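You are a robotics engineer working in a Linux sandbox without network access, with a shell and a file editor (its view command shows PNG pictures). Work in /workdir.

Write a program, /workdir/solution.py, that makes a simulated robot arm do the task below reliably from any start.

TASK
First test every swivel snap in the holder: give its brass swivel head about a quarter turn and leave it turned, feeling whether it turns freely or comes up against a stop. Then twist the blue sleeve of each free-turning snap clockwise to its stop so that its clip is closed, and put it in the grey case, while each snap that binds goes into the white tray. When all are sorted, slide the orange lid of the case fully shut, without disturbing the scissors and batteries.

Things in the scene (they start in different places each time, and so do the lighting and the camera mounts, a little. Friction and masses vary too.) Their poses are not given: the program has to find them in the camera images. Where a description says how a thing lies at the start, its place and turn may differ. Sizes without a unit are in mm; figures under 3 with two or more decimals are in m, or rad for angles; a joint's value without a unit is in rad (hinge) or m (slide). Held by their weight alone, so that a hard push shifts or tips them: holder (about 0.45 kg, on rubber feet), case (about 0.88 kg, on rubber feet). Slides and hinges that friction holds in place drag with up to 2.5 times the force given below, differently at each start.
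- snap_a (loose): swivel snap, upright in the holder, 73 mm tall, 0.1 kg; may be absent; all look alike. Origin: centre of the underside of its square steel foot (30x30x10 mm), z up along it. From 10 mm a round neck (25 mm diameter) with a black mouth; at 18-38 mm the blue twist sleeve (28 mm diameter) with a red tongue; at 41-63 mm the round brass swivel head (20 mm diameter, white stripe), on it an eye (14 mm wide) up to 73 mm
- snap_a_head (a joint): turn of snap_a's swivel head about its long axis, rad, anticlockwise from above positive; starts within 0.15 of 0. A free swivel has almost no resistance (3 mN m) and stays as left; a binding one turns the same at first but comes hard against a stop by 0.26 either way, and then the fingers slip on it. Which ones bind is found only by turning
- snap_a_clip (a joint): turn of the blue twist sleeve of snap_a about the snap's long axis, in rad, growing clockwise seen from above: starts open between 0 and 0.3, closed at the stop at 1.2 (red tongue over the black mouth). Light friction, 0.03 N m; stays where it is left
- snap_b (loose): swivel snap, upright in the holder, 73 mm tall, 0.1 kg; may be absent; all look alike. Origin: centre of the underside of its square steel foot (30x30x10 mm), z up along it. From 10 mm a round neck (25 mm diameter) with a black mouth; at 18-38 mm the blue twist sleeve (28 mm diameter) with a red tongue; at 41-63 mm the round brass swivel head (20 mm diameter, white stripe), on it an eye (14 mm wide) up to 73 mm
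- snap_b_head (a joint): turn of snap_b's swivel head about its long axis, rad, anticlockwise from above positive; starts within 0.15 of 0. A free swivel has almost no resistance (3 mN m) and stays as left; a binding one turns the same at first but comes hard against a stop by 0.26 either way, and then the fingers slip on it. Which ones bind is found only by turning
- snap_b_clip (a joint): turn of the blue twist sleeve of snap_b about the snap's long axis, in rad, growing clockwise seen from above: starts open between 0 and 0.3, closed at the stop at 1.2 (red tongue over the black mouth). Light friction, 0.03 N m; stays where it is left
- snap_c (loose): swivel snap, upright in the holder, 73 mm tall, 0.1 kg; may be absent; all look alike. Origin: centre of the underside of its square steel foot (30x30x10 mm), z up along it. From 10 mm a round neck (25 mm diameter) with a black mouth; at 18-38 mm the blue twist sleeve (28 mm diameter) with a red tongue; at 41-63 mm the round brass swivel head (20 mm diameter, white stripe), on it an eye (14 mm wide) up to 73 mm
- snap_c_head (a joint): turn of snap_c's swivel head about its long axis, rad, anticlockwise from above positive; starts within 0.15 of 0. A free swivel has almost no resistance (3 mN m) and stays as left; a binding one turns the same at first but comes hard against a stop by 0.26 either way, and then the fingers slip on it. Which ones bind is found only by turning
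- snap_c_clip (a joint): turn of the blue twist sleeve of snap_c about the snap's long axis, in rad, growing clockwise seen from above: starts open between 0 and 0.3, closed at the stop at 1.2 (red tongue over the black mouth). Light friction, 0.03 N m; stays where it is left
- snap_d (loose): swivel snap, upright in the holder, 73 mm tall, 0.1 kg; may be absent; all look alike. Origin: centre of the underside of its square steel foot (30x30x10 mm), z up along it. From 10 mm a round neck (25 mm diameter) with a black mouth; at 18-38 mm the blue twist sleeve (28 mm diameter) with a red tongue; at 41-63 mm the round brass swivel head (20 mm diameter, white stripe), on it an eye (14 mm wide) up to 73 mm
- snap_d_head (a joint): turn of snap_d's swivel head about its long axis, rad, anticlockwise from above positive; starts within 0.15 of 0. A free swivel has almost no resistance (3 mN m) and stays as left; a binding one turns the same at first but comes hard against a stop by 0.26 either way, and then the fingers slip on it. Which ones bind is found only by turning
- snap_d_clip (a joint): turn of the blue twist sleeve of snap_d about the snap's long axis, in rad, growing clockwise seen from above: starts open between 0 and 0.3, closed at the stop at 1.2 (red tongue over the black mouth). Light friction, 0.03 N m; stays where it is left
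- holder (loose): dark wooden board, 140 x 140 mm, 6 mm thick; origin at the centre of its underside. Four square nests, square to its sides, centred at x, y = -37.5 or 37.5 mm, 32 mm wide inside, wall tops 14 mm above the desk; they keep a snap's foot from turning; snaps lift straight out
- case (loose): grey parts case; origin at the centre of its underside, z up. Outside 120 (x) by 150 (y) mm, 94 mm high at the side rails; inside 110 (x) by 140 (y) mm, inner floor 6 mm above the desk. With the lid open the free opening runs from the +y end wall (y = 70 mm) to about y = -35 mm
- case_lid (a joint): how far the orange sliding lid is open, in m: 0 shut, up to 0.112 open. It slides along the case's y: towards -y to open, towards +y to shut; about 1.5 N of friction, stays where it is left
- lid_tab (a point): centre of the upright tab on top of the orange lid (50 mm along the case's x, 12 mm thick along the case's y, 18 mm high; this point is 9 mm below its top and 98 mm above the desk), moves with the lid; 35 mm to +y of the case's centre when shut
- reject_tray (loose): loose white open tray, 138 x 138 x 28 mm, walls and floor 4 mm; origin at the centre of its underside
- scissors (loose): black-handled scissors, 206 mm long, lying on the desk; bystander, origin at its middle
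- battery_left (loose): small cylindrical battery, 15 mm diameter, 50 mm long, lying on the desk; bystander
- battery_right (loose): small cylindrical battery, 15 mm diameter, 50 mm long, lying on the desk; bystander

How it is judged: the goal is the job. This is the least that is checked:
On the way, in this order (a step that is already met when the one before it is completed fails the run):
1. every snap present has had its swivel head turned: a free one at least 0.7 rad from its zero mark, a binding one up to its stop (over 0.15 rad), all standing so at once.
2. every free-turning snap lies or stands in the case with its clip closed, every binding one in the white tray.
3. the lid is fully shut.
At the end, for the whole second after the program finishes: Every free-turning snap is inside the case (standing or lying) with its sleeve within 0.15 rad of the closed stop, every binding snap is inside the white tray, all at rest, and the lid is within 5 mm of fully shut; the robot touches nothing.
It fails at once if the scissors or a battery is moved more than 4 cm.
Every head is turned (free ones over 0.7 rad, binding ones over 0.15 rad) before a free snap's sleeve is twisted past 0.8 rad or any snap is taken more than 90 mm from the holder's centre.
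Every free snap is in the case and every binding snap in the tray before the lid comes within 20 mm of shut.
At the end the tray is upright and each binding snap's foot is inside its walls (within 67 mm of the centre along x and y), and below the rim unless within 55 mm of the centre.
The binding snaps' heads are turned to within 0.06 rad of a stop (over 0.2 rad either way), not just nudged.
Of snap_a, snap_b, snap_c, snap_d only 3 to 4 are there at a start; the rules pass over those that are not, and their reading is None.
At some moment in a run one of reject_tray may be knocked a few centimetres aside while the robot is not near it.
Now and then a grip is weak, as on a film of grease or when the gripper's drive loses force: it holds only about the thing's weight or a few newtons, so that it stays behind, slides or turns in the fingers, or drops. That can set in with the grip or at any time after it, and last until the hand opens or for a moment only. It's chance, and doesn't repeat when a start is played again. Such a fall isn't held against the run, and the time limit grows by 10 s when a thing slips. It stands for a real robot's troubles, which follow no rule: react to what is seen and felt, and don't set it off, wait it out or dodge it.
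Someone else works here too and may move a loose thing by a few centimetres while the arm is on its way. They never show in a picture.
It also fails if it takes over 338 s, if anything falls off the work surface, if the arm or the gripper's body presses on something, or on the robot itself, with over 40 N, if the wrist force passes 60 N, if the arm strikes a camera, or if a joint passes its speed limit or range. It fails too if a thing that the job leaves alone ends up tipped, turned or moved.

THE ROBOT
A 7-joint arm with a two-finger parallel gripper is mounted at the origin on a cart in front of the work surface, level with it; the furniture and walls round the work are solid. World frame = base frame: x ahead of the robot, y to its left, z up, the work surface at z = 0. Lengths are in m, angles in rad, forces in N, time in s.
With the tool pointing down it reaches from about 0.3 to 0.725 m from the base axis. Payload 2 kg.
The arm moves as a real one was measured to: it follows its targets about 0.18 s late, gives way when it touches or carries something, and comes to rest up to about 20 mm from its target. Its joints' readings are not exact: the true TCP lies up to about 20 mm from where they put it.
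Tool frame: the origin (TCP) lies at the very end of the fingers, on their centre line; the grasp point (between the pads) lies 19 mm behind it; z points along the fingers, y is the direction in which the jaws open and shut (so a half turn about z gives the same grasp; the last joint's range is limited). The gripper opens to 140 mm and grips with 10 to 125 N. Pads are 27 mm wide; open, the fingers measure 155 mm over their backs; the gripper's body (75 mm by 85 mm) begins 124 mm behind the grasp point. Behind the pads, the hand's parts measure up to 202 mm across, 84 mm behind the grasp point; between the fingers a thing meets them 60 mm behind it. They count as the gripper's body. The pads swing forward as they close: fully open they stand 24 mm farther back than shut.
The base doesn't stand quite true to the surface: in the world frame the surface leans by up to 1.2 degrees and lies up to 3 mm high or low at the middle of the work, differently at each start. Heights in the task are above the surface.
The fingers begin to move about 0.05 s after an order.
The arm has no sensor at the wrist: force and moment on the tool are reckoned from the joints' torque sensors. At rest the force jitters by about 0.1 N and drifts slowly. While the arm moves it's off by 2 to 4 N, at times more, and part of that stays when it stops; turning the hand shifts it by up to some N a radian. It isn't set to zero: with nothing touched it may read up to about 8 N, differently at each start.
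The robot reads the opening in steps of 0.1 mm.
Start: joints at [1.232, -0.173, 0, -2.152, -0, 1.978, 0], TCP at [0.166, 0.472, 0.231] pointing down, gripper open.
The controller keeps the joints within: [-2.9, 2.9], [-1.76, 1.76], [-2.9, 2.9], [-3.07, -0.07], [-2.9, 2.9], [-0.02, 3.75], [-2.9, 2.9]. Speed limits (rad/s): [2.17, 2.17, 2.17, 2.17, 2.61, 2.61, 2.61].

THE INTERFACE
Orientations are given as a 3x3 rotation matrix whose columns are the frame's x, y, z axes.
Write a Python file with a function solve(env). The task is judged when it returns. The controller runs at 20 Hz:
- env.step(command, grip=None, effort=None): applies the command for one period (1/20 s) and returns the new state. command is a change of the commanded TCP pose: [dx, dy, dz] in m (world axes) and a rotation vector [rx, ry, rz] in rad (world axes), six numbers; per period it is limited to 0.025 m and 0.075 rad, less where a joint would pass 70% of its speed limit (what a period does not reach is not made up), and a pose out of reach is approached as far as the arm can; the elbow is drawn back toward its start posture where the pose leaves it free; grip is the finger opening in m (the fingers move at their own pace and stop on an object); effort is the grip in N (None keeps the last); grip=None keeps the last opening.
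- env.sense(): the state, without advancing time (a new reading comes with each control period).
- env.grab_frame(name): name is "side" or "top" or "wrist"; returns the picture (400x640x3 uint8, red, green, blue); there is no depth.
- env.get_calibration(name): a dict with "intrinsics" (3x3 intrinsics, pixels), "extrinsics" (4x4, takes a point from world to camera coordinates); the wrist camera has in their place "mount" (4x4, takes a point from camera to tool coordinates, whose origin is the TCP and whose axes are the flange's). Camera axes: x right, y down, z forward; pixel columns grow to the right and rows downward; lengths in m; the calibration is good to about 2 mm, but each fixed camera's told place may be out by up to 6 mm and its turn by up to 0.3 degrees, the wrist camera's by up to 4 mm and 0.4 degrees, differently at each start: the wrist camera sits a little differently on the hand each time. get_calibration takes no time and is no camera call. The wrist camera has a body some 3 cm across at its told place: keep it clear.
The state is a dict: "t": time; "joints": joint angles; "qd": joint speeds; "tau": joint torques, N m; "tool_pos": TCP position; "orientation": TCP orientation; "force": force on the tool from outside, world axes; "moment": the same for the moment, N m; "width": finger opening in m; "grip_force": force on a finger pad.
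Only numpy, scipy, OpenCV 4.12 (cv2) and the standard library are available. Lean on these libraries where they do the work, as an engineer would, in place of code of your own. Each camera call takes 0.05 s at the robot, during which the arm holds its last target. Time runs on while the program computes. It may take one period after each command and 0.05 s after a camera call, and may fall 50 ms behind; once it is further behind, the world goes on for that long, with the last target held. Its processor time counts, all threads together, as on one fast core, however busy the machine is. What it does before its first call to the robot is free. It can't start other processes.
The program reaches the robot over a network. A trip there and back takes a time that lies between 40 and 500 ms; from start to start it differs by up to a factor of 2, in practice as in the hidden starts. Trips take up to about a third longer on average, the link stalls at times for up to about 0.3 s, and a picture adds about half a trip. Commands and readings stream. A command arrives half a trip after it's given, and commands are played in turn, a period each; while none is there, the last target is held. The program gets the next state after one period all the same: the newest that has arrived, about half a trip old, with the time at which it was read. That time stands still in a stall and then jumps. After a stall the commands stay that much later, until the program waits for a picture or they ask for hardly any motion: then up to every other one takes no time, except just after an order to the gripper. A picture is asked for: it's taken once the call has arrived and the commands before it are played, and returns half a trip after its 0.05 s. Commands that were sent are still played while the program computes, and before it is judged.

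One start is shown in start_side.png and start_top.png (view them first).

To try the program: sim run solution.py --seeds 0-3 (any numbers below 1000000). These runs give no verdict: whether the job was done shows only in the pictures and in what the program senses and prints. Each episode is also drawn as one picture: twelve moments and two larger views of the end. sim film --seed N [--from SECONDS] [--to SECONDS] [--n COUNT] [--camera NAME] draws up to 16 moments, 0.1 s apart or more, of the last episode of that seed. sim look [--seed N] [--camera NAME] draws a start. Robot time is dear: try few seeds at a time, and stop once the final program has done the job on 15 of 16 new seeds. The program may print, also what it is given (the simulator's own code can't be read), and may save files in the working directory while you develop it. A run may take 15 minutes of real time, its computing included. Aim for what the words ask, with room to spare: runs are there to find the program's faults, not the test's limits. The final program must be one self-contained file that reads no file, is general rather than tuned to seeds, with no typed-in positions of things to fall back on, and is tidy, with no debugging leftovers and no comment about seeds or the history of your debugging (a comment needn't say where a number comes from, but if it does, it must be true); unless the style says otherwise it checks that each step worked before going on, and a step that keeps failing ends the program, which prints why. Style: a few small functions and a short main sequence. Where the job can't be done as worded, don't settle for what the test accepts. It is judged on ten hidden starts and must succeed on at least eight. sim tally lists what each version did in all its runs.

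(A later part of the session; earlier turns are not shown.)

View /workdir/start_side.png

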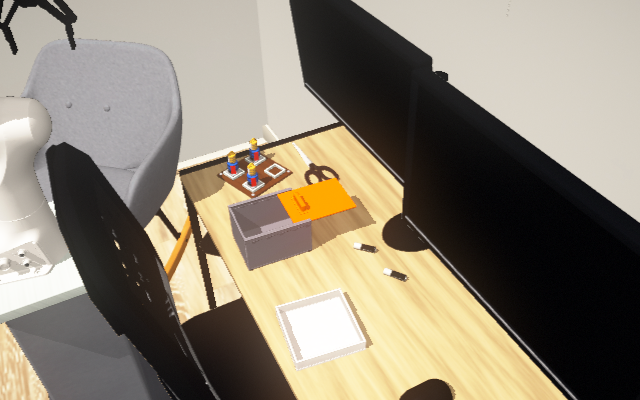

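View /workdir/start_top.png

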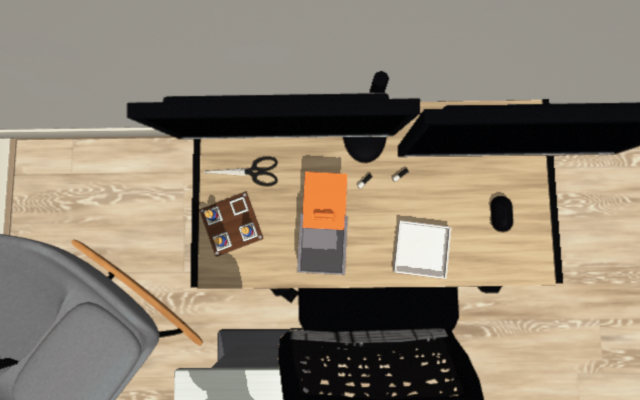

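```bash
cd /workdir; cat -n w.py | sed -n 1,430p
```

```bash
cd /workdir; cat -n w.py | sed -n 431,900p; cat devwrap.py inject.py
```

```text
     1	"""Test the swivel snaps, sort them into the case and the tray, and shut the case.
     2	
     3	The top camera finds the things roughly.  Whatever the hand touches is measured with the wrist
     4	camera just beforehand, so that the errors of the joint readings cancel.
     5	A pose is (x, y, z, yaw) of a thing's origin.  Lengths are in m and angles in rad, except that
     6	the edge models are written in mm.
     7	"""
     8	import itertools
     9	from collections import deque, namedtuple
    10	from dataclasses import dataclass, field
    11	from functools import partial
    12	
    13	import cv2
    14	import numpy as np
    15	from scipy import ndimage, optimize
    16	from scipy.spatial.transform import Rotation
    17	
    18	MM = 1e-3
    19	PERIOD = 0.05
    20	LAG = 9                 # periods from a command to the reading that shows it
    21	REACH = 0.75            # with the hand low
    22	HIGH_REACH = 0.71       # with the hand at travelling height
    23	TRAVEL = 175 * MM       # TCP height at which a hanging snap clears the case and the lid's tab
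    24	CLEAR = 140 * MM        # the same for the empty hand
    25	HOVER = 100 * MM        # TCP height over a snap's underside that clears its neighbours
    26	OPEN = 46 * MM          # finger opening round a snap
    27	SPRING_BACK = 0.004     # least jump of the last joint when it is let go from a stop
    28	BUMP_FORCE = 13.0       # N of contact that end a descent
    29	THING_SEEN, SNAP_SEEN = 0.33, 0.22      # least edge scores of what is really there
    30	
    31	NESTS = np.array([[x, y, 6, 0] for x in (-37.5, 37.5) for y in (-37.5, 37.5)]) * MM
    32	PLAY = 0.07             # how far a foot can turn in its nest
    33	LID_TOP, LID_EDGE, TAB_BACK = 89 * MM, 69 * MM, 29 * MM     # in the case's frame, with the lid shut
    34	
    35	Grip = namedtuple("Grip", "height diameter")                # TCP height over the snap's origin
    36	HEAD, SLEEVE, ACROSS = Grip(47 * MM, 20 * MM), Grip(26 * MM, 28 * MM), Grip(6 * MM, 28 * MM)
    37	WARM, BRASS, LIGHT, GREY, BLUE, RED = range(6)              # channels of View.features
    38	
    39	
    40	class Failure(Exception):
    41	    """A step of the job keeps failing."""
    42	
    43	
    44	class Dropped(Exception):
    45	    """The fingers have lost what they held."""
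    46	
    47	
    48	@dataclass(eq=False)
    49	class Thing:
    50	    """The holder, the case or the tray."""
    51	    name: str
    52	    model: object           # gives its edges as seen from a point
    53	    pose: np.ndarray
    54	    inside: tuple           # half sizes of the area in which a snap counts as in it
    55	    slots: np.ndarray       # poses in its own frame at which snaps can stand, best first
    56	    contents: list = field(default_factory=list)
    57	
    58	
    59	@dataclass(eq=False)
    60	class Snap:
    61	    pose: np.ndarray
    62	    home: Thing = None
    63	    place: np.ndarray = None    # its pose in the frame of its home
    64	    binds: bool = None
    65	    lying: bool = False
    66	
    67	    def belongs_to(self, home):
    68	        if self.home:
    69	            self.home.contents.remove(self)
    70	        self.home = home
    71	        if home:
    72	            self.place = np.r_[to_local(home.pose, self.pose[:3]), self.pose[3] - home.pose[3]]
    73	            home.contents.append(self)
    74	
    75	    def expected(self):
    76	        return compose(self.home.pose, self.place) if self.home else self.pose
    77	
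    78	
    79	# ---------------------------------------------------------------- geometry
    80	
    81	def nearest(angle, period, target=0.0):
    82	    """The angle, give or take whole periods, that is closest to the target."""
    83	    return angle + period * np.round((target - angle) / period)
    84	
    85	
    86	def azimuth(vector):
    87	    return np.arctan2(vector[1], vector[0])
    88	
    89	
    90	def heading(angle):
    91	    return np.stack([np.cos(angle), np.sin(angle), np.zeros_like(angle)], -1)
    92	
    93	
    94	def up(height):
    95	    return np.array([0.0, 0.0, height])
    96	
    97	
    98	def apart(a, b):
    99	    """Horizontal distance."""
   100	    return np.linalg.norm(a[..., :2] - b[..., :2], axis=-1)
   101	
   102	
   103	def within(point, reach):
   104	    """The point, drawn in toward the base axis if it lies beyond this reach."""
   105	    return np.r_[point[:2] * min(1, reach / np.hypot(*point[:2])), point[2]]
   106	
   107	
   108	def to_world(pose, points):
   109	    return np.asarray(points) @ Rotation.from_euler("z", pose[3]).as_matrix().T + pose[:3]
   110	
   111	
   112	def to_local(pose, points):
   113	    return (points - pose[:3]) @ Rotation.from_euler("z", pose[3]).as_matrix()
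   114	
   115	
   116	def compose(pose, place):
   117	    return np.r_[to_world(pose, place[:3]), pose[3] + place[3]]
   118	
   119	
   120	def footprint(pose, lying):
   121	    """Centres of the discs, each as wide as a snap, that cover it as seen from above."""
   122	    return to_world(pose, np.outer([-18, 2, 22] if lying else [0], [MM, 0, 0]))
   123	
   124	
   125	# ---------------------------------------------------------------- pictures
   126	
   127	class View:
   128	    """A picture, as colour ratios that shadows hardly change, and where it was taken from."""
   129	
   130	    def __init__(self, image, intrinsics, camera_pose, hidden=None):
   131	        self.eye, self.matrix = camera_pose[:3, 3], intrinsics @ camera_pose[:3, :3].T
   132	        r, g, b = cv2.split(cv2.GaussianBlur(image.astype(np.float32), (0, 0), 0.6))
   133	        warm, redness, yellow = ((p - q) / (p + q + 20) for p, q in ((r, b), (r, g), (g, b)))
   134	        light = np.log(r + g + b + 30) / 0.6
   135	        self.features = np.stack([
   136	            warm / 0.2,
   137	            np.minimum(yellow - redness, yellow).clip(0) / 0.25,
   138	            light,
   139	            light - 18 * warm.clip(0.04, 0.25),
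   140	            np.minimum((-warm - 0.08) / 0.16, (b - r - 12) / 12).clip(0, 1),
   141	            ((redness - 0.3) / 0.25).clip(0, 1) * (yellow < 0.25)])
   142	        if hidden is not None:
   143	            self.features[:, hidden] = np.nan
   144	
   145	    def project(self, points):
   146	        pixels = (points - self.eye) @ self.matrix.T
   147	        return pixels[..., :2] / pixels[..., 2:]
   148	
   149	    def pixel_size(self, point):
   150	        return np.linalg.norm(self.eye - point[:3]) / np.linalg.norm(self.matrix[1])
   151	
   152	    def on_level(self, pixels, height):
   153	        """The points at this height that the pixels show."""
   154	        rays = np.insert(np.asarray(pixels, float), 2, 1, axis=-1) @ np.linalg.inv(self.matrix).T
   155	        return self.eye + rays * (height - self.eye[2]) / rays[..., 2:]
   156	
   157	    def sample(self, channel, points):
   158	        """A feature at rows of world points; NaN outside the picture and behind the fingers."""
   159	        return cv2.remap(self.features[channel], self.project(points).astype(np.float32), None,
   160	                         cv2.INTER_LINEAR, borderValue=np.nan)
   161	
   162	
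   163	def blobs(mask, least):
   164	    """Pixel lists of the mask's connected parts, largest first."""
   165	    _, labels, stats, _ = cv2.connectedComponentsWithStats(mask.astype(np.uint8))
   166	    areas = stats[:, cv2.CC_STAT_AREA]
   167	    return [np.argwhere(labels == i)[:, ::-1] for i in np.argsort(-areas) if i > 0 and areas[i] >= least]
   168	
   169	
   170	def finger_mask(intrinsics, mount, width, shape):
   171	    """The pixels that the fingers cover at this opening."""
   172	    pad = [(-13.5, 0, 0), (-13.5, 8, 0), (13.5, 0, 0), (-19, 12, -70), (19, 0, -130)]
   173	    links = [(-16, 6, -72), (-15, 27, -78), (-15, 46, -140), (19, 46, -130), (19, 0, -130)]
   174	    mask = np.zeros(shape, np.uint8)
   175	    for side, part in itertools.product((-1, 1), np.array([pad, links]) * MM):
   176	        corners = ((part + [0, width / 2, 0]) * [1, side, 1] - mount[:3, 3]) @ mount[:3, :3] @ intrinsics.T
   177	        cv2.fillConvexPoly(mask, cv2.convexHull((corners[:, :2] / corners[:, 2:]).astype(np.int32)), 1)
   178	    return cv2.dilate(mask, np.ones((7, 7), np.uint8)) > 0
   179	
   180	
   181	def calibrated_mount(image, intrinsics, mount, width):
   182	    """The wrist camera's mount, shifted so that the wide-open pads' corners lie where they are seen."""
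   183	    grey, rays = image.astype(np.float32).mean(2), []
   184	    middle = np.array([-13.5, 0, -24]) * MM
   185	    for side in (1, -1):
   186	        told = intrinsics @ mount[:3, :3].T @ (middle + [0, side * width / 2, 0] - mount[:3, 3])
   187	        u, v = np.round(told[:2] / told[2]).astype(int)
   188	        patch = grey[v - 20:v + 30, u - 25:u + 26][:, ::side]
   189	        background = np.median(patch[:5], axis=0)
   190	        cover = (background - patch) / (background - np.percentile(patch, 3))
   191	        row = np.argmax((cover > 0.6).sum(1) > 5)
   192	        column = np.flatnonzero(cover[row + 5] > 0.6).max()
   193	        top = row + 3.5 - cover[row - 4:row + 4, column - 7:column - 2].sum(0).mean()
   194	        edge = column - 3.5 + cover[row + 3:row + 7, column - 3:column + 5].sum(1).mean()
   195	        ray = mount[:3, :3] @ np.linalg.solve(intrinsics, [u + side * (edge - 25), v - 20 + top, 1])
   196	        rays.append(ray / ray[2])
   197	    calibrated = mount.copy()
   198	    calibrated[:3, 3] = middle - np.mean(rays, 0) * width / (rays[0][1] - rays[1][1])
   199	    print('mount', (calibrated - mount)[:3, 3] * 1e3)  #D
   200	    if not np.linalg.norm(calibrated - mount) < 10 * MM:
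   201	        raise Failure("the wrist camera does not show the fingertips where they should be")
   202	    return calibrated
   203	
   204	
   205	# ---------------------------------------------------------------- edge models
   206	# A model gives a list of (channel, sign, points, outward normals).  The sign says whether the
   207	# feature is higher (+1) or lower (-1) on the inner side of the edge.
   208	
   209	def rectangle(half_x, half_y, heights, centre=(0, 0), count=20):
   210	    """Points and normals on the +x, +y, -x and -y sides, each side at its own height."""
   211	    normals = np.repeat(heading(np.arange(4) * np.pi / 2), count, axis=0)
   212	    along = np.cross(up(1), normals) * np.tile(np.linspace(-0.88, 0.88, count), 4)[:, None]
   213	    points = (normals + along) * [half_x, half_y, 0] + [*centre, 0]
   214	    points[:, 2] = np.repeat(np.broadcast_to(heights, 4), count)
   215	    return np.array([points * MM, normals])
   216	
   217	
   218	def arc(radius, height, middle, half_angle, count):
   219	    normals = heading(middle + np.linspace(-half_angle, half_angle, count))
   220	    return (radius * normals + up(height)) * MM, normals
   221	
   222	
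   223	def outline(half_x, half_y, top, eye):
   224	    """The silhouette of a box: the foot of the walls that face the eye, the top of the others."""
   225	    facing = np.r_[eye[:2], -eye[:2]] > np.array([half_x, half_y] * 2) * MM
   226	    return rectangle(half_x, half_y, np.where(facing, 0, top))
   227	
   228	
   229	def holder_edges(eye):
   230	    board = outline(70, 70, 6, eye)
   231	    nests = np.hstack([rectangle(21, 21, 14, nest[:2] / MM, 4) for nest in NESTS])
   232	    return [(WARM, 1, *board), (LIGHT, -1, *board), (WARM, -1, *nests), (LIGHT, 1, *nests)]
   233	
   234	
   235	def tray_edges(eye):
   236	    return [(GREY, 1, *outline(69, 69, 28, eye))]
   237	
   238	
   239	def case_edges(eye):
   240	    """Its silhouette and both edges of its rim, but for the -y end, and the rear ends of its rails."""
   241	    heights = (94, 86, 94, 86)
   242	    silhouette, outer, inner = (sides[:, sides[1, :, 1] > -0.5] for sides in (
   243	        outline(60, 75, heights, eye), rectangle(60, 75, heights), rectangle(52.5, 70, heights)))
   244	    rail_ends = np.array([(side * x, -75, 94) for side in (-1, 1) for x in np.linspace(55, 58, 8)]) * MM
   245	    return [(WARM, -1, *silhouette), (GREY, 1, *outer), (GREY, -1, *inner),
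   246	            (GREY, 1, rail_ends, np.array([0, -1, 0]))]
   247	
   248	
   249	def standing_edges(eye):
   250	    near = azimuth(eye)
   251	    return [(BRASS, 1, *arc(10, 63, near + np.pi, 1.7, 20)), (LIGHT, 1, *arc(10, 63, near, 1.3, 14)),
   252	            (BLUE, 1, *arc(14, 38, near + np.pi / 2, 0.6, 8)), (BLUE, 1, *arc(14, 38, near - np.pi / 2, 0.6, 8))]
   253	
   254	
   255	def lying_edges(eye):
   256	    """A snap on its side, head toward +x, with the origin on the ground 33 mm from its foot's end."""
   257	    return [(BLUE, 1, *rectangle(10, 14, (22, 14, 22, 14), (-5, 0), 8)),
   258	            (BRASS, 1, *rectangle(11, 10, 16, (19, 0), 5)),
   259	            (WARM, -1, *rectangle(5, 15, 28, (-28, 0), 3))]
   260	
   261	
   262	def edge_score(view, edges, poses, gap):
   263	    """For each pose, the mean contrast (at most 1) across the model's edges."""
   264	    cos, sin = np.cos(poses[:, 3:]), np.sin(poses[:, 3:])
   265	
   266	    def sample(channel, points):
   267	        x, y, z = points.T
   268	        turned = np.stack([cos * x - sin * y, sin * x + cos * y, 0 * cos + z], -1)
   269	        return view.sample(channel, turned + poses[:, None, :3])
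   270	
   271	    contrast = np.hstack([sign * (sample(channel, points - gap * normals) - sample(channel, points + gap * normals))
   272	                          for channel, sign, points, normals in edges if len(points)])
   273	    seen = np.isfinite(contrast).sum(1)
   274	    return np.nansum(np.tanh(contrast), 1) / np.maximum(seen, 0.4 * contrast.shape[1])
   275	
   276	
   277	def grid_search(view, model, guess, shift, turn, step):
   278	    """Poses on a grid round the guess, best first."""
   279	    def steps(span, size):
   280	        return size * np.arange(-np.ceil(span / size), np.ceil(span / size) + 1)
   281	
   282	    poses = guess + np.array(list(itertools.product(steps(shift, step), steps(shift, step), [0],
   283	                                                    steps(turn, step / 0.06))))
   284	    gap = max(0.8 * step, 1.5 * view.pixel_size(guess))
   285	    return poses[np.argsort(-edge_score(view, model(to_local(guess, view.eye)), poses, gap))]
   286	
   287	
   288	def refine(view, model, pose, step, turning, rise):
   289	    """Improve a pose from a grid with this step to a fraction of a pixel; return it and its score."""
   290	    pixel = view.pixel_size(pose)
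   291	    while step > 2 * pixel:
   292	        pose = grid_search(view, model, pose, 1.5 * step, turning * step / 0.06, step / 2)[0]
   293	        step /= 2
   294	    edges = model(to_local(pose, view.eye))
   295	    ray = (view.eye - pose[:3]) / (view.eye[2] - pose[2])
   296	    axes = pixel * np.array([[1, 0, 0, 0], [0, 1, 0, 0], [*(4 * ray), 0], [0, 0, 0, 15]])[[True, True, rise, turning]]
   297	    for gap in (2.5 * pixel, 1.3 * pixel) if rise else (1.3 * pixel,):
   298	        best = optimize.minimize(
   299	            lambda x: -edge_score(view, edges, (pose + x @ axes)[None], gap)[0], np.zeros(len(axes)),
   300	            method="Nelder-Mead",
   301	            options={"initial_simplex": np.eye(len(axes) + 1, len(axes)), "xatol": 0.05, "fatol": 1})
   302	        pose = pose + best.x @ axes
   303	    return pose, -best.fun
   304	
   305	
   306	def fit(view, model, guess, shift, turn=0.0, rise=False):
   307	    """The pose within shift and turn of the guess at which the model matches best, and its score.
   308	
   309	    With rise, the height is fitted too, from the apparent size.
   310	    """
   311	    step = max(min(shift / 6, 6 * MM), view.pixel_size(guess))
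   312	    poses, fits = grid_search(view, model, guess, shift, turn, step), []
   313	    for _ in range(3 if shift > 30 * MM else 1):
   314	        fits.append(refine(view, model, poses[0], step, turn > 0, rise))
   315	        poses = poses[apart(poses, poses[0]) > 2.5 * step]
   316	    return max(fits, key=lambda found: found[1])
   317	
   318	
   319	def track(view, thing, shift, rise=False):
   320	    """Update a thing's pose from a picture; return whether it is seen."""
   321	    pose, score = fit(view, thing.model, thing.pose, shift, 4 * shift + 0.04, rise)
   322	    if shift > .02: print('  track', thing.name, pose, '%.2f moved %.3f' % (score, apart(pose, thing.pose)))  #D
   323	    if score > THING_SEEN:
   324	        thing.pose = pose
   325	    return score > THING_SEEN
   326	
   327	
   328	# ---------------------------------------------------------------- reading the pictures
   329	
   330	def survey(view):
   331	    """The holder, the case and the tray, as roughly placed by the top camera's picture."""
   332	    warm, light = view.features[[WARM, LIGHT]]
   333	    ground = view.on_level(np.dstack(np.indices(warm.shape)[::-1]), 0.0)
   334	    near = (ground[..., 0] > 0.3) & (apart(ground, up(0)) < 0.85)
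   335	    desk_light = np.median(light[near])
   336	    desk_warm = np.median(warm[near & (light > desk_light)])
   337	
   338	    def rectangles(masks, height, size):
   339	        """Poses, with y along the long side, of the patches of about this size."""
   340	        for mask in masks:
   341	            solid = ndimage.binary_fill_holes(ndimage.binary_closing(mask & near, np.ones((7, 7))))
   342	            for blob in blobs(ndimage.binary_opening(solid, iterations=3), 300):
   343	                centre, sides, angle = cv2.minAreaRect(view.on_level(blob, height)[:, :2].astype(np.float32))
   344	                if np.allclose(sorted(sides), np.array(size) * MM, atol=30 * MM):
   345	                    yield np.array([*centre, 0, np.radians(angle) + (sides[0] > sides[1]) * np.pi / 2])
   346	
   347	    def best_of(name, model, guesses):
   348	        fits = [fit(view, model, guess, 0.02, 0.15) for guess in guesses]
   349	        pose, score = max(fits, key=lambda found: found[1], default=(None, 0))
   350	        print('survey', name, pose, [round(float(f[1]), 2) for f in fits])  #D
   351	        if score < THING_SEEN:
   352	            raise Failure(f"the top camera does not show the {name}")
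   353	        return pose
   354	
   355	    def slots(xs, ys, z):
   356	        return np.array(list(itertools.product(xs, ys, [z], [0]))) * MM
   357	
   358	    warmer = [warm > desk_warm + margin for margin in (0.25, 0.4, 0.6, 0.9)]
   359	    whiter = [(warm < desk_warm - margin) & (light > desk_light - 0.8) for margin in (0.3, 0.45, 0.6)]
   360	    holder = best_of("holder", holder_edges, rectangles(warmer, 6 * MM, (140, 140)))
   361	    lids = [lid + [0, 0, 0, flip] for lid in rectangles(warmer, LID_TOP, (110, 144)) for flip in (0, np.pi)]
   362	    case = best_of("case", case_edges, [compose(lid, [0, 0.11, 0, 0]) for lid in lids])
   363	    tray = best_of("tray", tray_edges,
   364	                   [tray for tray in rectangles(whiter, 14 * MM, (138, 138)) if apart(tray, case) > 0.1])
   365	    return (Thing("holder", holder_edges, holder, (75 * MM, 75 * MM), NESTS),
   366	            Thing("case", case_edges, case, (55 * MM, 70 * MM), slots((20, -20, 0), (38, -5, 17), 6)),
   367	            Thing("tray", tray_edges, tray, (55 * MM, 55 * MM), slots((30, -30, 0), (30, -30, 0), 4)))
   368	
   369	
   370	def mark_angle(view, snap, radius, heights, span, response):
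   371	    """How far a mark on the camera's side of a nested snap stands anticlockwise of its mouth."""
   372	    angles = azimuth(view.eye - snap.pose[:3]) + np.arange(-span, span, 0.01)
   373	    points = snap.pose[:3] + MM * np.array([radius * heading(angles) + up(z) for z in heights])
   374	    strength = ndimage.gaussian_filter1d(np.nan_to_num(response(points)).mean(0), 3)
   375	    broad = ndimage.uniform_filter1d(strength, 40)
   376	    parts, _ = ndimage.label(strength >= (broad.max() + np.median(strength)) / 2)
   377	    mark = parts == parts[np.argmax(np.where(parts > 0, broad, -np.inf))]
   378	    return nearest(angles[mark].mean() - snap.home.pose[3] - np.pi, 2 * np.pi)
   379	
   380	
   381	def stripe_angle(view, snap):
   382	    return mark_angle(view, snap, 10.2, range(49, 60, 2), 0.9,
   383	                      lambda points: view.sample(LIGHT, points) - abs(view.sample(WARM, points)))
   384	
   385	
   386	def tongue_angle(view, snap):
   387	    return mark_angle(view, snap, 15.5, range(21, 34, 2), 1.6, partial(view.sample, RED))
   388	
   389	
   390	def lid_opening(view, case):
   391	    """How far the lid is open, from where its orange front edge is seen."""
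   392	    ys = np.arange(-60, 85, 0.25) * MM
   393	    points = np.stack(np.broadcast_arrays(np.arange(-44, 45, 4)[:, None] * MM, ys, LID_TOP), -1)
   394	    warm = view.sample(WARM, to_world(case.pose, points))
   395	    fall = ndimage.gaussian_filter1d(np.nan_to_num(warm[:, :-10] - warm[:, 10:]).mean(0), 2)
   396	    if fall.max() < 0.4:
   397	        raise Failure("the lid's front edge is not in view")
   398	    return LID_EDGE - ys[5 + np.argmax(fall)]
   399	
   400	
   401	def support_under(view, pixel, things):
   402	    """The point under a sleeve seen at this pixel, on the lid, in one of the things or on the desk."""
   403	    holder, case, tray = things
   404	
   405	    def under(height):
   406	        return view.on_level(pixel, height + 22 * MM) - up(22 * MM)
   407	
   408	    on_lid = under(case.pose[2] + LID_TOP)
   409	    if (abs(to_local(case.pose, on_lid)[:2] - [0, -112 * MM]) < [60 * MM, 72 * MM]).all():
   410	        return on_lid
   411	    for thing in things:
   412	        point = under(thing.pose[2] + thing.slots[0, 2])
   413	        if (abs(to_local(thing.pose, point)[:2]) < np.add(thing.inside, 10 * MM)).all():
   414	            return point
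   415	    return under(min(things, key=lambda thing: apart(thing.pose, point)).pose[2])
   416	
   417	
   418	def stray_sleeves(view, things):
   419	    """Points under the blue sleeves in a picture that belong to no snap whose place is known."""
   420	    blue = (view.features[BLUE] > 0.5).astype(np.uint8)
   421	    for snap in (snap for thing in things for snap in thing.contents):
   422	        pose = snap.expected()
   423	        ends = to_world(pose, MM * np.array([(-12, 0, 14), (2, 0, 14)] if snap.lying else [up(18), up(38)]))
   424	        cv2.line(blue, *np.round(view.project(ends)).astype(int).tolist(), 0, int(38 * MM / view.pixel_size(pose)))
   425	    whole = ndimage.binary_closing(blue, iterations=4)
   426	    return [support_under(view, blob.mean(0), things) for blob in blobs(whole, 70)]
   427	
   428	
   429	# ---------------------------------------------------------------- the arm
   430
```

```text
   431	class Arm:
   432	    """Moves the hand, pointing down, and trims out the error that joint friction leaves."""
   433	
   434	    def __init__(self, env):
   435	        self.env, self.state = env, env.sense()
   436	        self.goal, self.rotation = self.state["tool_pos"].copy(), self.state["orientation"].copy()
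   437	        self.trail = deque([self.state] * 4, maxlen=4)
   438	        self.pending = deque([np.zeros(3)] * LAG, maxlen=LAG)       # shifts not yet seen in the readings
   439	        self.holding = False
   440	        calibration = env.get_calibration("wrist")
   441	        self.intrinsics = calibration["intrinsics"]
   442	        self.mount = calibrated_mount(env.grab_frame("wrist"), self.intrinsics, calibration["mount"],
   443	                                      self.state["width"])
   444	
   445	    @property
   446	    def yaw(self):
   447	        """The hand's heading; the wrist camera sits on the opposite side."""
   448	        return nearest(azimuth(self.rotation[:, 0]), 2 * np.pi, self.state["joints"][0])
   449	
   450	    @property
   451	    def position(self):
   452	        return self.state["tool_pos"]
   453	
   454	    def step(self, shift=(0, 0, 0), turn=(0, 0, 0), **gripper):
   455	        self.state = self.env.step(np.r_[shift, turn], **gripper)
   456	        self.rotation = Rotation.from_rotvec(turn).as_matrix() @ self.rotation
   457	        self.trail.append(self.state)
   458	        self.pending.append(np.array(shift, float))
   459	        if self.holding and self.state["width"] < 2.5 * MM:
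   460	            self.holding = False
   461	            raise Dropped
   462	
   463	    def trim(self, slack=0.0):
   464	        """A shift against the error that will be left when the commands under way are played."""
   465	        error = self.goal - self.position - np.sum(self.pending, 0)
   466	        return 0.5 * (error - error.clip(-slack, slack)).clip(-4 * MM, 4 * MM)
   467	
   468	    def move(self, position, yaw=None, speed=0.25, pressing=False, until=lambda: False):
   469	        """Go in a straight line; stop early and return False as soon as until() holds."""
   470	        path, turn = position - self.goal, up(0 if yaw is None else yaw - self.yaw)
   471	        plumb = Rotation.from_euler("z", self.yaw).as_matrix() @ np.diag([1, -1, -1])
   472	        turn += Rotation.from_matrix(plumb @ self.rotation.T).as_rotvec()
   473	        length = np.linalg.norm(path)
   474	        duration = max(1.5 * length / speed, 1.15 * np.linalg.norm(turn), 3 * np.sqrt(length), 0.2)
   475	        phase = np.linspace(0, 1, int(duration / PERIOD) + 1)
   476	        trimmed = (abs(path) < 8 * MM) & (not pressing)
   477	        for share in np.diff(phase ** 2 * (3 - 2 * phase)):
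   478	            trim = self.trim() * trimmed
   479	            self.goal = self.goal + share * path
   480	            self.step(share * path + trim, share * turn)
   481	            if until():
   482	                return False
   483	        return True
   484	
   485	    def rise(self, height, speed=0.2):
   486	        if height > self.goal[2] + MM:
   487	            self.move(within(np.r_[self.goal[:2], height], REACH - 0.01), speed=speed)
   488	
   489	    def descend(self, position, speed=0.1, pressing=False):
   490	        """Move down; stop and return False if the hand bumps into something."""
   491	        before = self.state["force"][2]
   492	        return self.move(position, speed=speed, pressing=pressing,
   493	                         until=lambda: self.state["force"][2] - before > BUMP_FORCE)
   494	
   495	    def still(self):
   496	        old = self.trail[0]
   497	        return (self.state["t"] - old["t"] > 0.1 and np.linalg.norm(self.position - old["tool_pos"]) < 0.4 * MM
   498	                and abs(self.state["joints"][6] - old["joints"][6]) < 0.004)
   499	
   500	    def rest(self):
   501	        """Wait until the hand stands still."""
   502	        for count in range(40):
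   503	            self.step()
   504	            if count >= LAG - 3 and self.still():
   505	                return
   506	
   507	    def settle(self, tolerance=1.1 * MM):
   508	        """Trim until the hand stands at its goal; the height may be twice as far out."""
   509	        before = self.state["force"]
   510	        for count in range(70):
   511	            self.step(self.trim() * ([1, 1, 1] if count >= LAG else [1, 1, 0]))
   512	            there = (abs(self.goal - self.position) < tolerance * np.array([1, 1, 2])).all()
   513	            if (count >= 5 and there and self.still()) or np.linalg.norm(self.state["force"] - before) > BUMP_FORCE:
   514	                return
   515	
   516	    def grip(self, width, effort=None):
   517	        """Move the fingers and return the opening at which they stop."""
   518	        self.step(grip=width, effort=effort)
   519	        for count in range(50):
   520	            self.step()
   521	            old = self.trail[0]
   522	            stopped = abs(self.state["width"] - old["width"]) < 0.15 * MM and self.state["t"] > old["t"] + 0.1
   523	            if stopped and (count >= 12 or abs(self.state["width"] - width) < MM):
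   524	                break
   525	        return self.state["width"]
   526	
   527	    def twist(self, width, angle, rate=0.5):
   528	        """Pinch at this opening, turn about the vertical and let go; return whether a stop was felt.
   529	
   530	        The torque reading is too rough for this.  A stop winds up the last joint, which then
   531	        springs forward when the fingers open.
   532	        """
   533	        self.grip(width, 10)
   534	        count = int(np.ceil(abs(angle) / rate / PERIOD))
   535	        for _ in range(count):
   536	            self.step(self.trim(1.5 * MM) * [0.5, 0.5, 0], up(angle / count))
   537	        self.rest()
   538	        self.rest()
   539	        wound = self.state["joints"][6]
   540	        gf = self.state["grip_force"]  #D
   541	        self.grip(OPEN)
   542	        print('   twist %.2f gf %.1f dq %.4f' % (angle, gf, np.sign(angle) * (wound - self.state["joints"][6])))  #D
   543	        return np.sign(angle) * (wound - self.state["joints"][6]) > SPRING_BACK
   544	
   545	    def look(self):
   546	        image = self.env.grab_frame("wrist")
   547	        self.pending.extend([np.zeros(3)] * LAG)
   548	        self.step()
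   549	        tool = np.eye(4)
   550	        tool[:3, :3], tool[:3, 3] = self.state["orientation"], self.position
   551	        hidden = finger_mask(self.intrinsics, self.mount, self.state["width"], image.shape[:2])
   552	        return View(image, self.intrinsics, tool @ self.mount, hidden)
   553	
   554	    def look_from(self, position, yaw):
   555	        self.move(within(position, HIGH_REACH), yaw)
   556	        self.rest()
   557	        return self.look()
   558	
   559	
   560	# ---------------------------------------------------------------- finding things with the wrist camera
   561	
   562	def locate(arm, thing, vantage, yaw):
   563	    """Look at a thing from a point in its own frame, until it is found about where it was expected."""
   564	    for _ in range(4):
   565	        expected = thing.pose
   566	        view = arm.look_from(to_world(expected, vantage), yaw)
   567	        if not track(view, thing, 0.09, rise=True):
   568	            vantage = vantage + up(0.03)
   569	        elif apart(thing.pose, expected) < 0.03:
   570	            return view
   571	    raise Failure(f"the wrist camera cannot find the {thing.name}")
   572	
   573	
   574	def find_snaps(arm, holder):
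   575	    """The snaps in the holder, whose frame is turned so that their mouths face its -x side."""
   576	    view = locate(arm, holder, to_local(holder.pose, holder.pose[:3] + [0.06, 0, TRAVEL]), 0.0)
   577	    fits = [fit(view, standing_edges, compose(holder.pose, nest), 4 * MM) for nest in NESTS]
   578	    snaps = [Snap(pose) for pose, score in fits if score > SNAP_SEEN]
   579	    if len(snaps) < 3:
   580	        raise Failure(f"only {len(snaps)} snaps are seen in the holder")
   581	    angles = np.radians(np.arange(0, 360, 5))
   582	    rings = np.array([snap.pose[:3] + (15.5 * heading(angles) + up(z)) * MM for snap in snaps for z in (26, 30, 34)])
   583	    mouths = np.angle(np.nansum(view.sample(RED, rings) * np.exp(1j * angles))) - 1.05
   584	    holder.pose[3] = nearest(holder.pose[3], np.pi / 2, nearest(mouths - np.pi, 2 * np.pi))
   585	    print('snaps', np.round([f[1] for f in fits], 2), nearest(mouths - np.pi - holder.pose[3], 2 * np.pi), holder.pose[3])  #D
   586	    for snap in snaps:
   587	        snap.belongs_to(holder)
   588	    return snaps
   589	
   590	
   591	def sight(arm, snap, from_above=False):
   592	    """Take a picture and update the poses of a snap and its home; None if it is not there."""
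   593	    view = arm.look()
   594	    if snap.home:
   595	        track(view, snap.home, 0.06 if from_above else 0.01, rise=from_above)
   596	    model, turn = (lying_edges, 0.3) if snap.lying else (standing_edges, 0.0)
   597	    pose, score = fit(view, model, snap.expected(), 9 * MM, turn)
   598	    if score < SNAP_SEEN:
   599	        print('not seen', score)  #D
   600	        return None
   601	    snap.pose = pose
   602	    return view
   603	
   604	
   605	def find_stray(arm, snap, things):
   606	    """Search for a snap that got away: first under the hand, then round each of the things."""
   607	    snap.belongs_to(None)
   608	    arm.rise(things[1].pose[2] + TRAVEL)
   609	    arm.step(grip=0.12)
   610	    for middle in [arm.goal] + sorted((thing.pose for thing in things), key=lambda pose: apart(pose, arm.goal)):
   611	        for _ in range(3):
   612	            yaw = azimuth(middle)
   613	            view = arm.look_from(np.r_[middle[:2], arm.goal[2]] + 0.05 * heading(yaw), yaw)
   614	            for thing in things:
   615	                if apart(thing.pose, middle) < 0.15:
   616	                    track(view, thing, 0.06)
   617	            spots = sorted(stray_sleeves(view, things), key=lambda spot: apart(spot, middle))
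   618	            print('  strays', spots)  #D
   619	            if not spots or apart(spots[0], middle) > 0.15:
   620	                break
   621	            if apart(spots[0], middle) < 0.03:
   622	                standing = fit(view, standing_edges, np.r_[spots[0], 0], 12 * MM)
   623	                lying = fit(view, lying_edges, np.r_[spots[0], 0], 15 * MM, np.pi)
   624	                print('  stray fits', standing, lying)  #D
   625	                snap.lying = lying[1] > standing[1]
   626	                snap.pose = (lying if snap.lying else standing)[0]
   627	                return
   628	            middle = spots[0]
   629	    raise Failure("a snap got away and cannot be found")
   630	
   631	
   632	# ---------------------------------------------------------------- handling a snap
   633	
   634	def centre_on(arm, snap, grip):
   635	    """Bring the open fingers round a snap that has just been sighted; return the last picture."""
   636	    for _ in range(4):
   637	        if not arm.descend(snap.pose[:3] + up(grip.height)):
   638	            return None
   639	        arm.settle()
   640	        view = sight(arm, snap)
   641	        print('   off', (snap.pose[:3] + up(grip.height) - arm.position) * 1e3)  #D
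   642	        if view is None or apart(snap.pose, arm.position) < 2 * MM:
   643	            return view
   644	    return view if apart(snap.pose, arm.position) < 4 * MM else None
   645	
   646	
   647	def approach(arm, snap, grip, turn):
   648	    """Come down round a snap, with the hand turned this far from the heading of its home."""
   649	    for _ in range(3):
   650	        above = snap.expected()[:3] + up(HOVER)
   651	        arm.rise(above[2])
   652	        arm.step(grip=OPEN)
   653	        arm.move(np.r_[above[:2], arm.goal[2]], turn + (snap.home.pose[3] if snap.home else 0))
   654	        arm.rest()
   655	        if sight(arm, snap, from_above=True):
   656	            if apart(snap.pose, arm.position) > 7 * MM:
   657	                arm.move(np.r_[snap.pose[:2], arm.goal[2]])
   658	                arm.settle(3 * MM)
   659	            view = centre_on(arm, snap, grip)
   660	            if view:
   661	                return view
   662	    raise Failure("the fingers cannot be brought round a snap")
   663	
   664	
   665	def regrip(arm, snap, grip, turn):
   666	    """After a turn, shift the open fingers as far as is needed for the next grip on that snap."""
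   667	    target, yaw = snap.pose[:3] + up(grip.height), snap.home.pose[3] + turn
   668	    if abs(yaw - arm.yaw) > 0.4 or apart(target, arm.position) > 2 * MM or abs(target[2] - arm.goal[2]) > 5 * MM:
   669	        arm.move(target, yaw, speed=0.1)
   670	        if not centre_on(arm, snap, grip):
   671	            approach(arm, snap, grip, turn)
   672	
   673	
   674	def test_head(arm, snap):
   675	    """Give the swivel head a quarter turn, or turn it up to its stop, and note which it was.
   676	
   677	    A head binds if it is seen standing at the stop, and the stop is felt or withstands a second grip.
   678	    """
   679	    angle, was_at_stop = stripe_angle(approach(arm, snap, HEAD, -0.2), snap), False
   680	    for _ in range(6):
   681	        turn = 0.4 if was_at_stop else min(np.pi / 2 - angle, 0.8 - min(angle, 0))
   682	        felt_stop = arm.twist(HEAD.diameter - 1.1 * MM, turn)
   683	        angle = stripe_angle(sight(arm, snap) or approach(arm, snap, HEAD, angle), snap)
   684	        print('  head %.2f' % angle, felt_stop, snap.home.pose)  #D
   685	        at_stop = 0.22 < angle < 0.47
   686	        if angle > 1.25 or (at_stop and (felt_stop or was_at_stop)):
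   687	            snap.binds = at_stop
   688	            return
   689	        was_at_stop = at_stop
   690	        regrip(arm, snap, HEAD, angle - 0.2)
   691	    raise Failure("a swivel head neither turns nor comes up against a stop")
   692	
   693	
   694	def close_clip(arm, snap):
   695	    """Twist the sleeve just past its stop, with a grip that slips before the holder turns."""
   696	    angle = tongue_angle(approach(arm, snap, SLEEVE, 1.15), snap)
   697	    for squeeze in np.array([0.6, 0.9, 1.2, 1.2]) * MM:
   698	        arm.twist(SLEEVE.diameter - squeeze, -(angle + PLAY + 0.1))
   699	        angle = tongue_angle(sight(arm, snap) or approach(arm, snap, SLEEVE, angle / 2), snap)
   700	        print('  clip %.2f' % angle, snap.home.pose)  #D
   701	        if angle < 0.02:
   702	            return
   703	        regrip(arm, snap, SLEEVE, angle)
   704	    raise Failure("a sleeve does not turn to its stop")
   705	
   706	
   707	def free_slot(box, lying, yaw):
   708	    """The first slot at which a snap with this heading is clear of the walls and the others, and in reach."""
   709	    low, high = box.slots[:, :2].min(0) - 3 * MM, box.slots[:, :2].max(0) + 3 * MM
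   710	    room = 38 * MM if box.name == "case" else 50 * MM
   711	
   712	    def shortfall(slot):
   713	        spots = footprint(np.r_[slot[:3], yaw - box.pose[3]], lying)
   714	        crowding = [room - apart(spots, taken).min()
   715	                    for snap in box.contents for taken in footprint(snap.place, snap.lying)]
   716	        outside = abs(spots[:, :2] - spots[:, :2].clip(low, high)).max()
   717	        return max(crowding + [0]) + 2 * outside + 0.7 * max(0, apart(compose(box.pose, slot), up(0)) - HIGH_REACH)
   718	
   719	    return min(box.slots, key=shortfall)
   720	
   721	
   722	def lower_into(arm, snap, grip, box):
   723	    """Bring the snap in the fingers down onto a free slot of the box."""
   724	    if box.name == "case":
   725	        yaw = nearest(box.pose[3] + np.pi / 2, np.pi)
   726	    else:                       # side on: the fingers hide little, and the wrist points away from the monitors
   727	        yaw = azimuth(box.pose) - 1.2
   728	    for _ in range(3):
   729	        locate(arm, box, np.r_[box.slots.mean(0)[:2], TRAVEL], yaw)
   730	        aligned = nearest(box.pose[3], np.pi / 2, yaw) if snap.lying or box.name == "case" else yaw
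   731	        slot = free_slot(box, snap.lying, aligned)
   732	        arm.move(within(to_world(box.pose, slot[:3] + up(TRAVEL - 15 * MM)), REACH - 0.01), aligned)
   733	        arm.settle(2.5 * MM)
   734	        track(arm.look(), box, 0.01)
   735	        height = grip.height
   736	        if snap.lying and box.name == "case":
   737	            height = 28 * MM    # the knuckles must stay above the rails
   738	        elif not snap.lying and arm.state["width"] < grip.diameter - 6 * MM:
   739	            height += 25 * MM   # it has slid down to a thinner part
   740	        target = to_world(box.pose, slot[:3] + up(height))
   741	        if arm.descend(target + up(6 * MM)):
   742	            arm.settle(2 * MM)
   743	            arm.descend(target - up(5 * MM), speed=0.03)
   744	        if arm.position[2] < target[2] + 30 * MM:
   745	            arm.rest()
   746	            print('  place', (arm.position - target) * 1e3, slot, np.hypot(*target[:2]))  #D
   747	            snap.pose = np.r_[to_world(box.pose, slot[:3]), arm.yaw]
   748	            return
   749	        arm.rise(box.pose[2] + TRAVEL)
   750	    raise Failure(f"the way down into the {box.name} is blocked")
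   751	
   752	
   753	def carry(arm, snap, grip, box):
   754	    """Grip the snap between the fingers and set it down in the box; return whether it stands there."""
   755	    if abs(arm.grip(0, 40) - grip.diameter) > 8 * MM:
   756	        arm.grip(OPEN)
   757	        return False
   758	    snap.belongs_to(None)
   759	    arm.holding = True
   760	    try:
   761	        arm.rise(arm.goal[2] + 12 * MM, speed=0.03)
   762	        arm.rise(box.pose[2] + TRAVEL)
   763	        lower_into(arm, snap, grip, box)
   764	    except Dropped:
   765	        print("A snap slipped out of the fingers.")
   766	        return False
   767	    arm.holding = False
   768	    arm.grip(grip.diameter + 9 * MM)
   769	    arm.rise(box.pose[2] + CLEAR, speed=0.15)
   770	    arm.rest()
   771	    snap.belongs_to(box)
   772	    if snap.lying or not sight(arm, snap):
   773	        return False
   774	    slot = snap.place  #D
   775	    snap.belongs_to(box)
   776	    print('  stands', (snap.place - slot)[:2] * 1e3)  #D
   777	    return True
   778	
   779	
   780	def sort_snap(arm, snap, box, things):
   781	    """Take a snap from the holder to its box, and fetch it again if it gets away."""
   782	    holder, nest = snap.home, snap.place
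   783	    if snap.binds:
   784	        grip, turn = SLEEVE, 1.05       # leaves the head at its stop; the tongue is between the pads
   785	        approach(arm, snap, grip, turn)
   786	    else:
   787	        grip, turn = HEAD, 0.0          # keeps the wide part of the hand above the case
   788	        close_clip(arm, snap)
   789	        regrip(arm, snap, grip, turn)
   790	    first_grip = grip
   791	    for _ in range(4):
   792	        if carry(arm, snap, grip, box):
   793	            return
   794	        find_stray(arm, snap, things)
   795	        if (abs(to_local(box.pose, footprint(snap.pose, snap.lying))[:, :2]) < box.inside).all() \
   796	                and snap.pose[2] < box.pose[2] + 20 * MM:
   797	            snap.belongs_to(box)
   798	            return
   799	        if not snap.lying and apart(snap.pose, compose(holder.pose, nest)) < 5 * MM:
   800	            grip = first_grip
   801	            snap.belongs_to(holder)
   802	            approach(arm, snap, grip, turn)
   803	        else:
   804	            grip = ACROSS if snap.lying else HEAD
   805	            approach(arm, snap, grip, nearest(snap.pose[3], np.pi, azimuth(snap.pose)) if snap.lying else 0.0)
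   806	    raise Failure(f"a snap keeps getting away on its way to the {box.name}")
   807	
   808	
   809	# ---------------------------------------------------------------- the lid
   810	
   811	def measure_lid(arm, case):
   812	    """Update the case's pose and return how far its lid is open."""
   813	    arm.rest()
   814	    view = arm.look()
   815	    if not track(view, case, 25 * MM):
   816	        raise Failure("the case is lost from view")
   817	    print('  lid %.4f' % lid_opening(view, case), to_local(case.pose, arm.position), arm.state['force'])  #D
   818	    return lid_opening(view, case)
   819	
   820	
   821	def push_lid(arm, case, opening):
   822	    """Slide the lid in short strokes, bearing down on it so that the case does not slide instead."""
   823	    start, forward = case.pose, heading(case.pose[3] + np.pi / 2)
   824	    arm.descend(arm.goal - up(18 * MM), speed=0.04, pressing=True)
   825	    longest = 28 * MM
   826	    for _ in range(9):
   827	        stroke, before = min(opening + 1.5 * MM, longest), case.pose
   828	        arm.move(arm.goal + stroke * forward, speed=0.05, pressing=True)
   829	        previous, opening = opening, measure_lid(arm, case)
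   830	        if apart(case.pose, start) > 20 * MM:
   831	            raise Failure("the case slides away instead of its lid")
   832	        if opening < 1.2 * MM or (opening < 3.5 * MM and previous - opening < 0.5 * MM):
   833	            break
   834	        if apart(case.pose, before) > 5 * MM:
   835	            arm.descend(arm.goal - up(6 * MM), pressing=True)
   836	            longest = 12 * MM
   837	        else:
   838	            longest = 35 * MM
   839	    arm.move(arm.position + up(4 * MM), pressing=True)
   840	
   841	
   842	def shut_lid(arm, case):
   843	    """Set the closed fingers on the lid behind its tab and push until it is seen to be shut."""
   844	    arm.rise(case.pose[2] + CLEAR)
   845	    arm.step(grip=0, effort=40)
   846	    yaw = nearest(case.pose[3], np.pi, -np.pi / 2)
   847	    opening = lid_opening(locate(arm, case, np.array([-55, 0, 160]) * MM, yaw), case)
   848	    print('lid', opening)  #D
   849	    for _ in range(3):
   850	        behind = to_world(case.pose, [0, TAB_BACK - opening - 17 * MM, LID_TOP + 8 * MM])
   851	        arm.move(behind + up(32 * MM), nearest(case.pose[3], np.pi, yaw))
   852	        arm.settle(3 * MM)
   853	        opening = measure_lid(arm, case)
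   854	        behind = to_world(case.pose, [0, TAB_BACK - opening - 17 * MM, LID_TOP + 8 * MM])
   855	        if apart(behind, arm.position) < 6 * MM and arm.descend(behind, speed=0.06):
   856	            arm.settle(2.5 * MM)
   857	            push_lid(arm, case, opening)
   858	            arm.rise(case.pose[2] + CLEAR)
   859	            opening = measure_lid(arm, case)
   860	            if opening < 3.5 * MM:
   861	                return
   862	        arm.rise(case.pose[2] + CLEAR)
   863	    raise Failure("the lid does not shut")
   864	
   865	
   866	def solve(env):
   867	    try:
   868	        arm = Arm(env)
   869	        arm.step(grip=OPEN)
   870	        top = env.get_calibration("top")
   871	        things = survey(View(env.grab_frame("top"), top["intrinsics"], np.linalg.inv(top["extrinsics"])))
   872	        holder, case, tray = things
   873	        snaps = find_snaps(arm, holder)
   874	        for snap in snaps:
   875	            test_head(arm, snap)
   876	        for snap in sorted(snaps, key=lambda snap: not snap.binds):
   877	            sort_snap(arm, snap, tray if snap.binds else case, things)
   878	        shut_lid(arm, case)
   879	        print(f"Done: {len(case.contents)} in the case, {len(tray.contents)} in the tray, lid shut.")
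   880	    except Failure as failure:
   881	        print(f"Stopped: {failure}.")

import pickle as _pk, os as _os, traceback as _tb
class _Env:
    def __init__(s,e): s.e=e;s.L=[];s.P=[];s.N=[];s.c=np.zeros(6);s.pend=None
    def sense(s): return s.e.sense()
    def get_calibration(s,n): return s.e.get_calibration(n)
    def step(s,c,**k):
        r=s.e.step(c,**k);s.c=s.c+c;s.L.append((dict(r),s.c,k))
        if s.pend is not None: s.P.append((*s.pend,dict(r)));s.pend=None
        return r
    def grab_frame(s,n):
        im=s.e.grab_frame(n)
        if s.pend is not None: s.P.append((*s.pend,dict(s.e.sense())))
        s.pend=(n,im);return im
_solve=solve;_fit=fit;_print=print
def solve(env):
    global fit,print
    np.set_printoptions(precision=4,suppress=True,linewidth=170)
    e=_Env(env);F=[]
    def fit(view,model,guess,*a,**k):
        r=_fit(view,model,guess,*a,**k);F.append((len(e.P)-1,getattr(model,"func",model).__name__,np.array(guess),r));return r
    def print(*a): _print('%.1f'%env.sense()['t'],*a)
    try: _solve(e)
    except Exception: _print(_tb.format_exc())
    fn='/workdir/d/r%d.pkl'%_os.getpid();_print(fn)
    _pk.dump(({n:env.get_calibration(n) for n in ['side','top','wrist']},e.L,e.P,F),open(fn,'wb'))

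_step0=_Env.step
_rng=np.random.default_rng(_os.getpid())
def _step(s,c,**k):
    if not hasattr(s,'n'): s.n=0;s.cd=None;s.plan={1:int(_rng.integers(*DELAY)),3:int(_rng.integers(*DELAY))}
    if k.get('grip')==0 and k.get('effort')==40:
        s.n+=1;s.cd=s.plan.get(s.n)
    elif 'grip' in k: s.cd=None
    elif s.cd is not None:
        s.cd-=1
        if s.cd==0: k=dict(grip=.04);print('INJECT drop at',s.e.sense()['tool_pos'])
        if s.cd==-5: k=dict(grip=0);s.cd=None
    return _step0(s,c,**k)
_Env.step=_step
```

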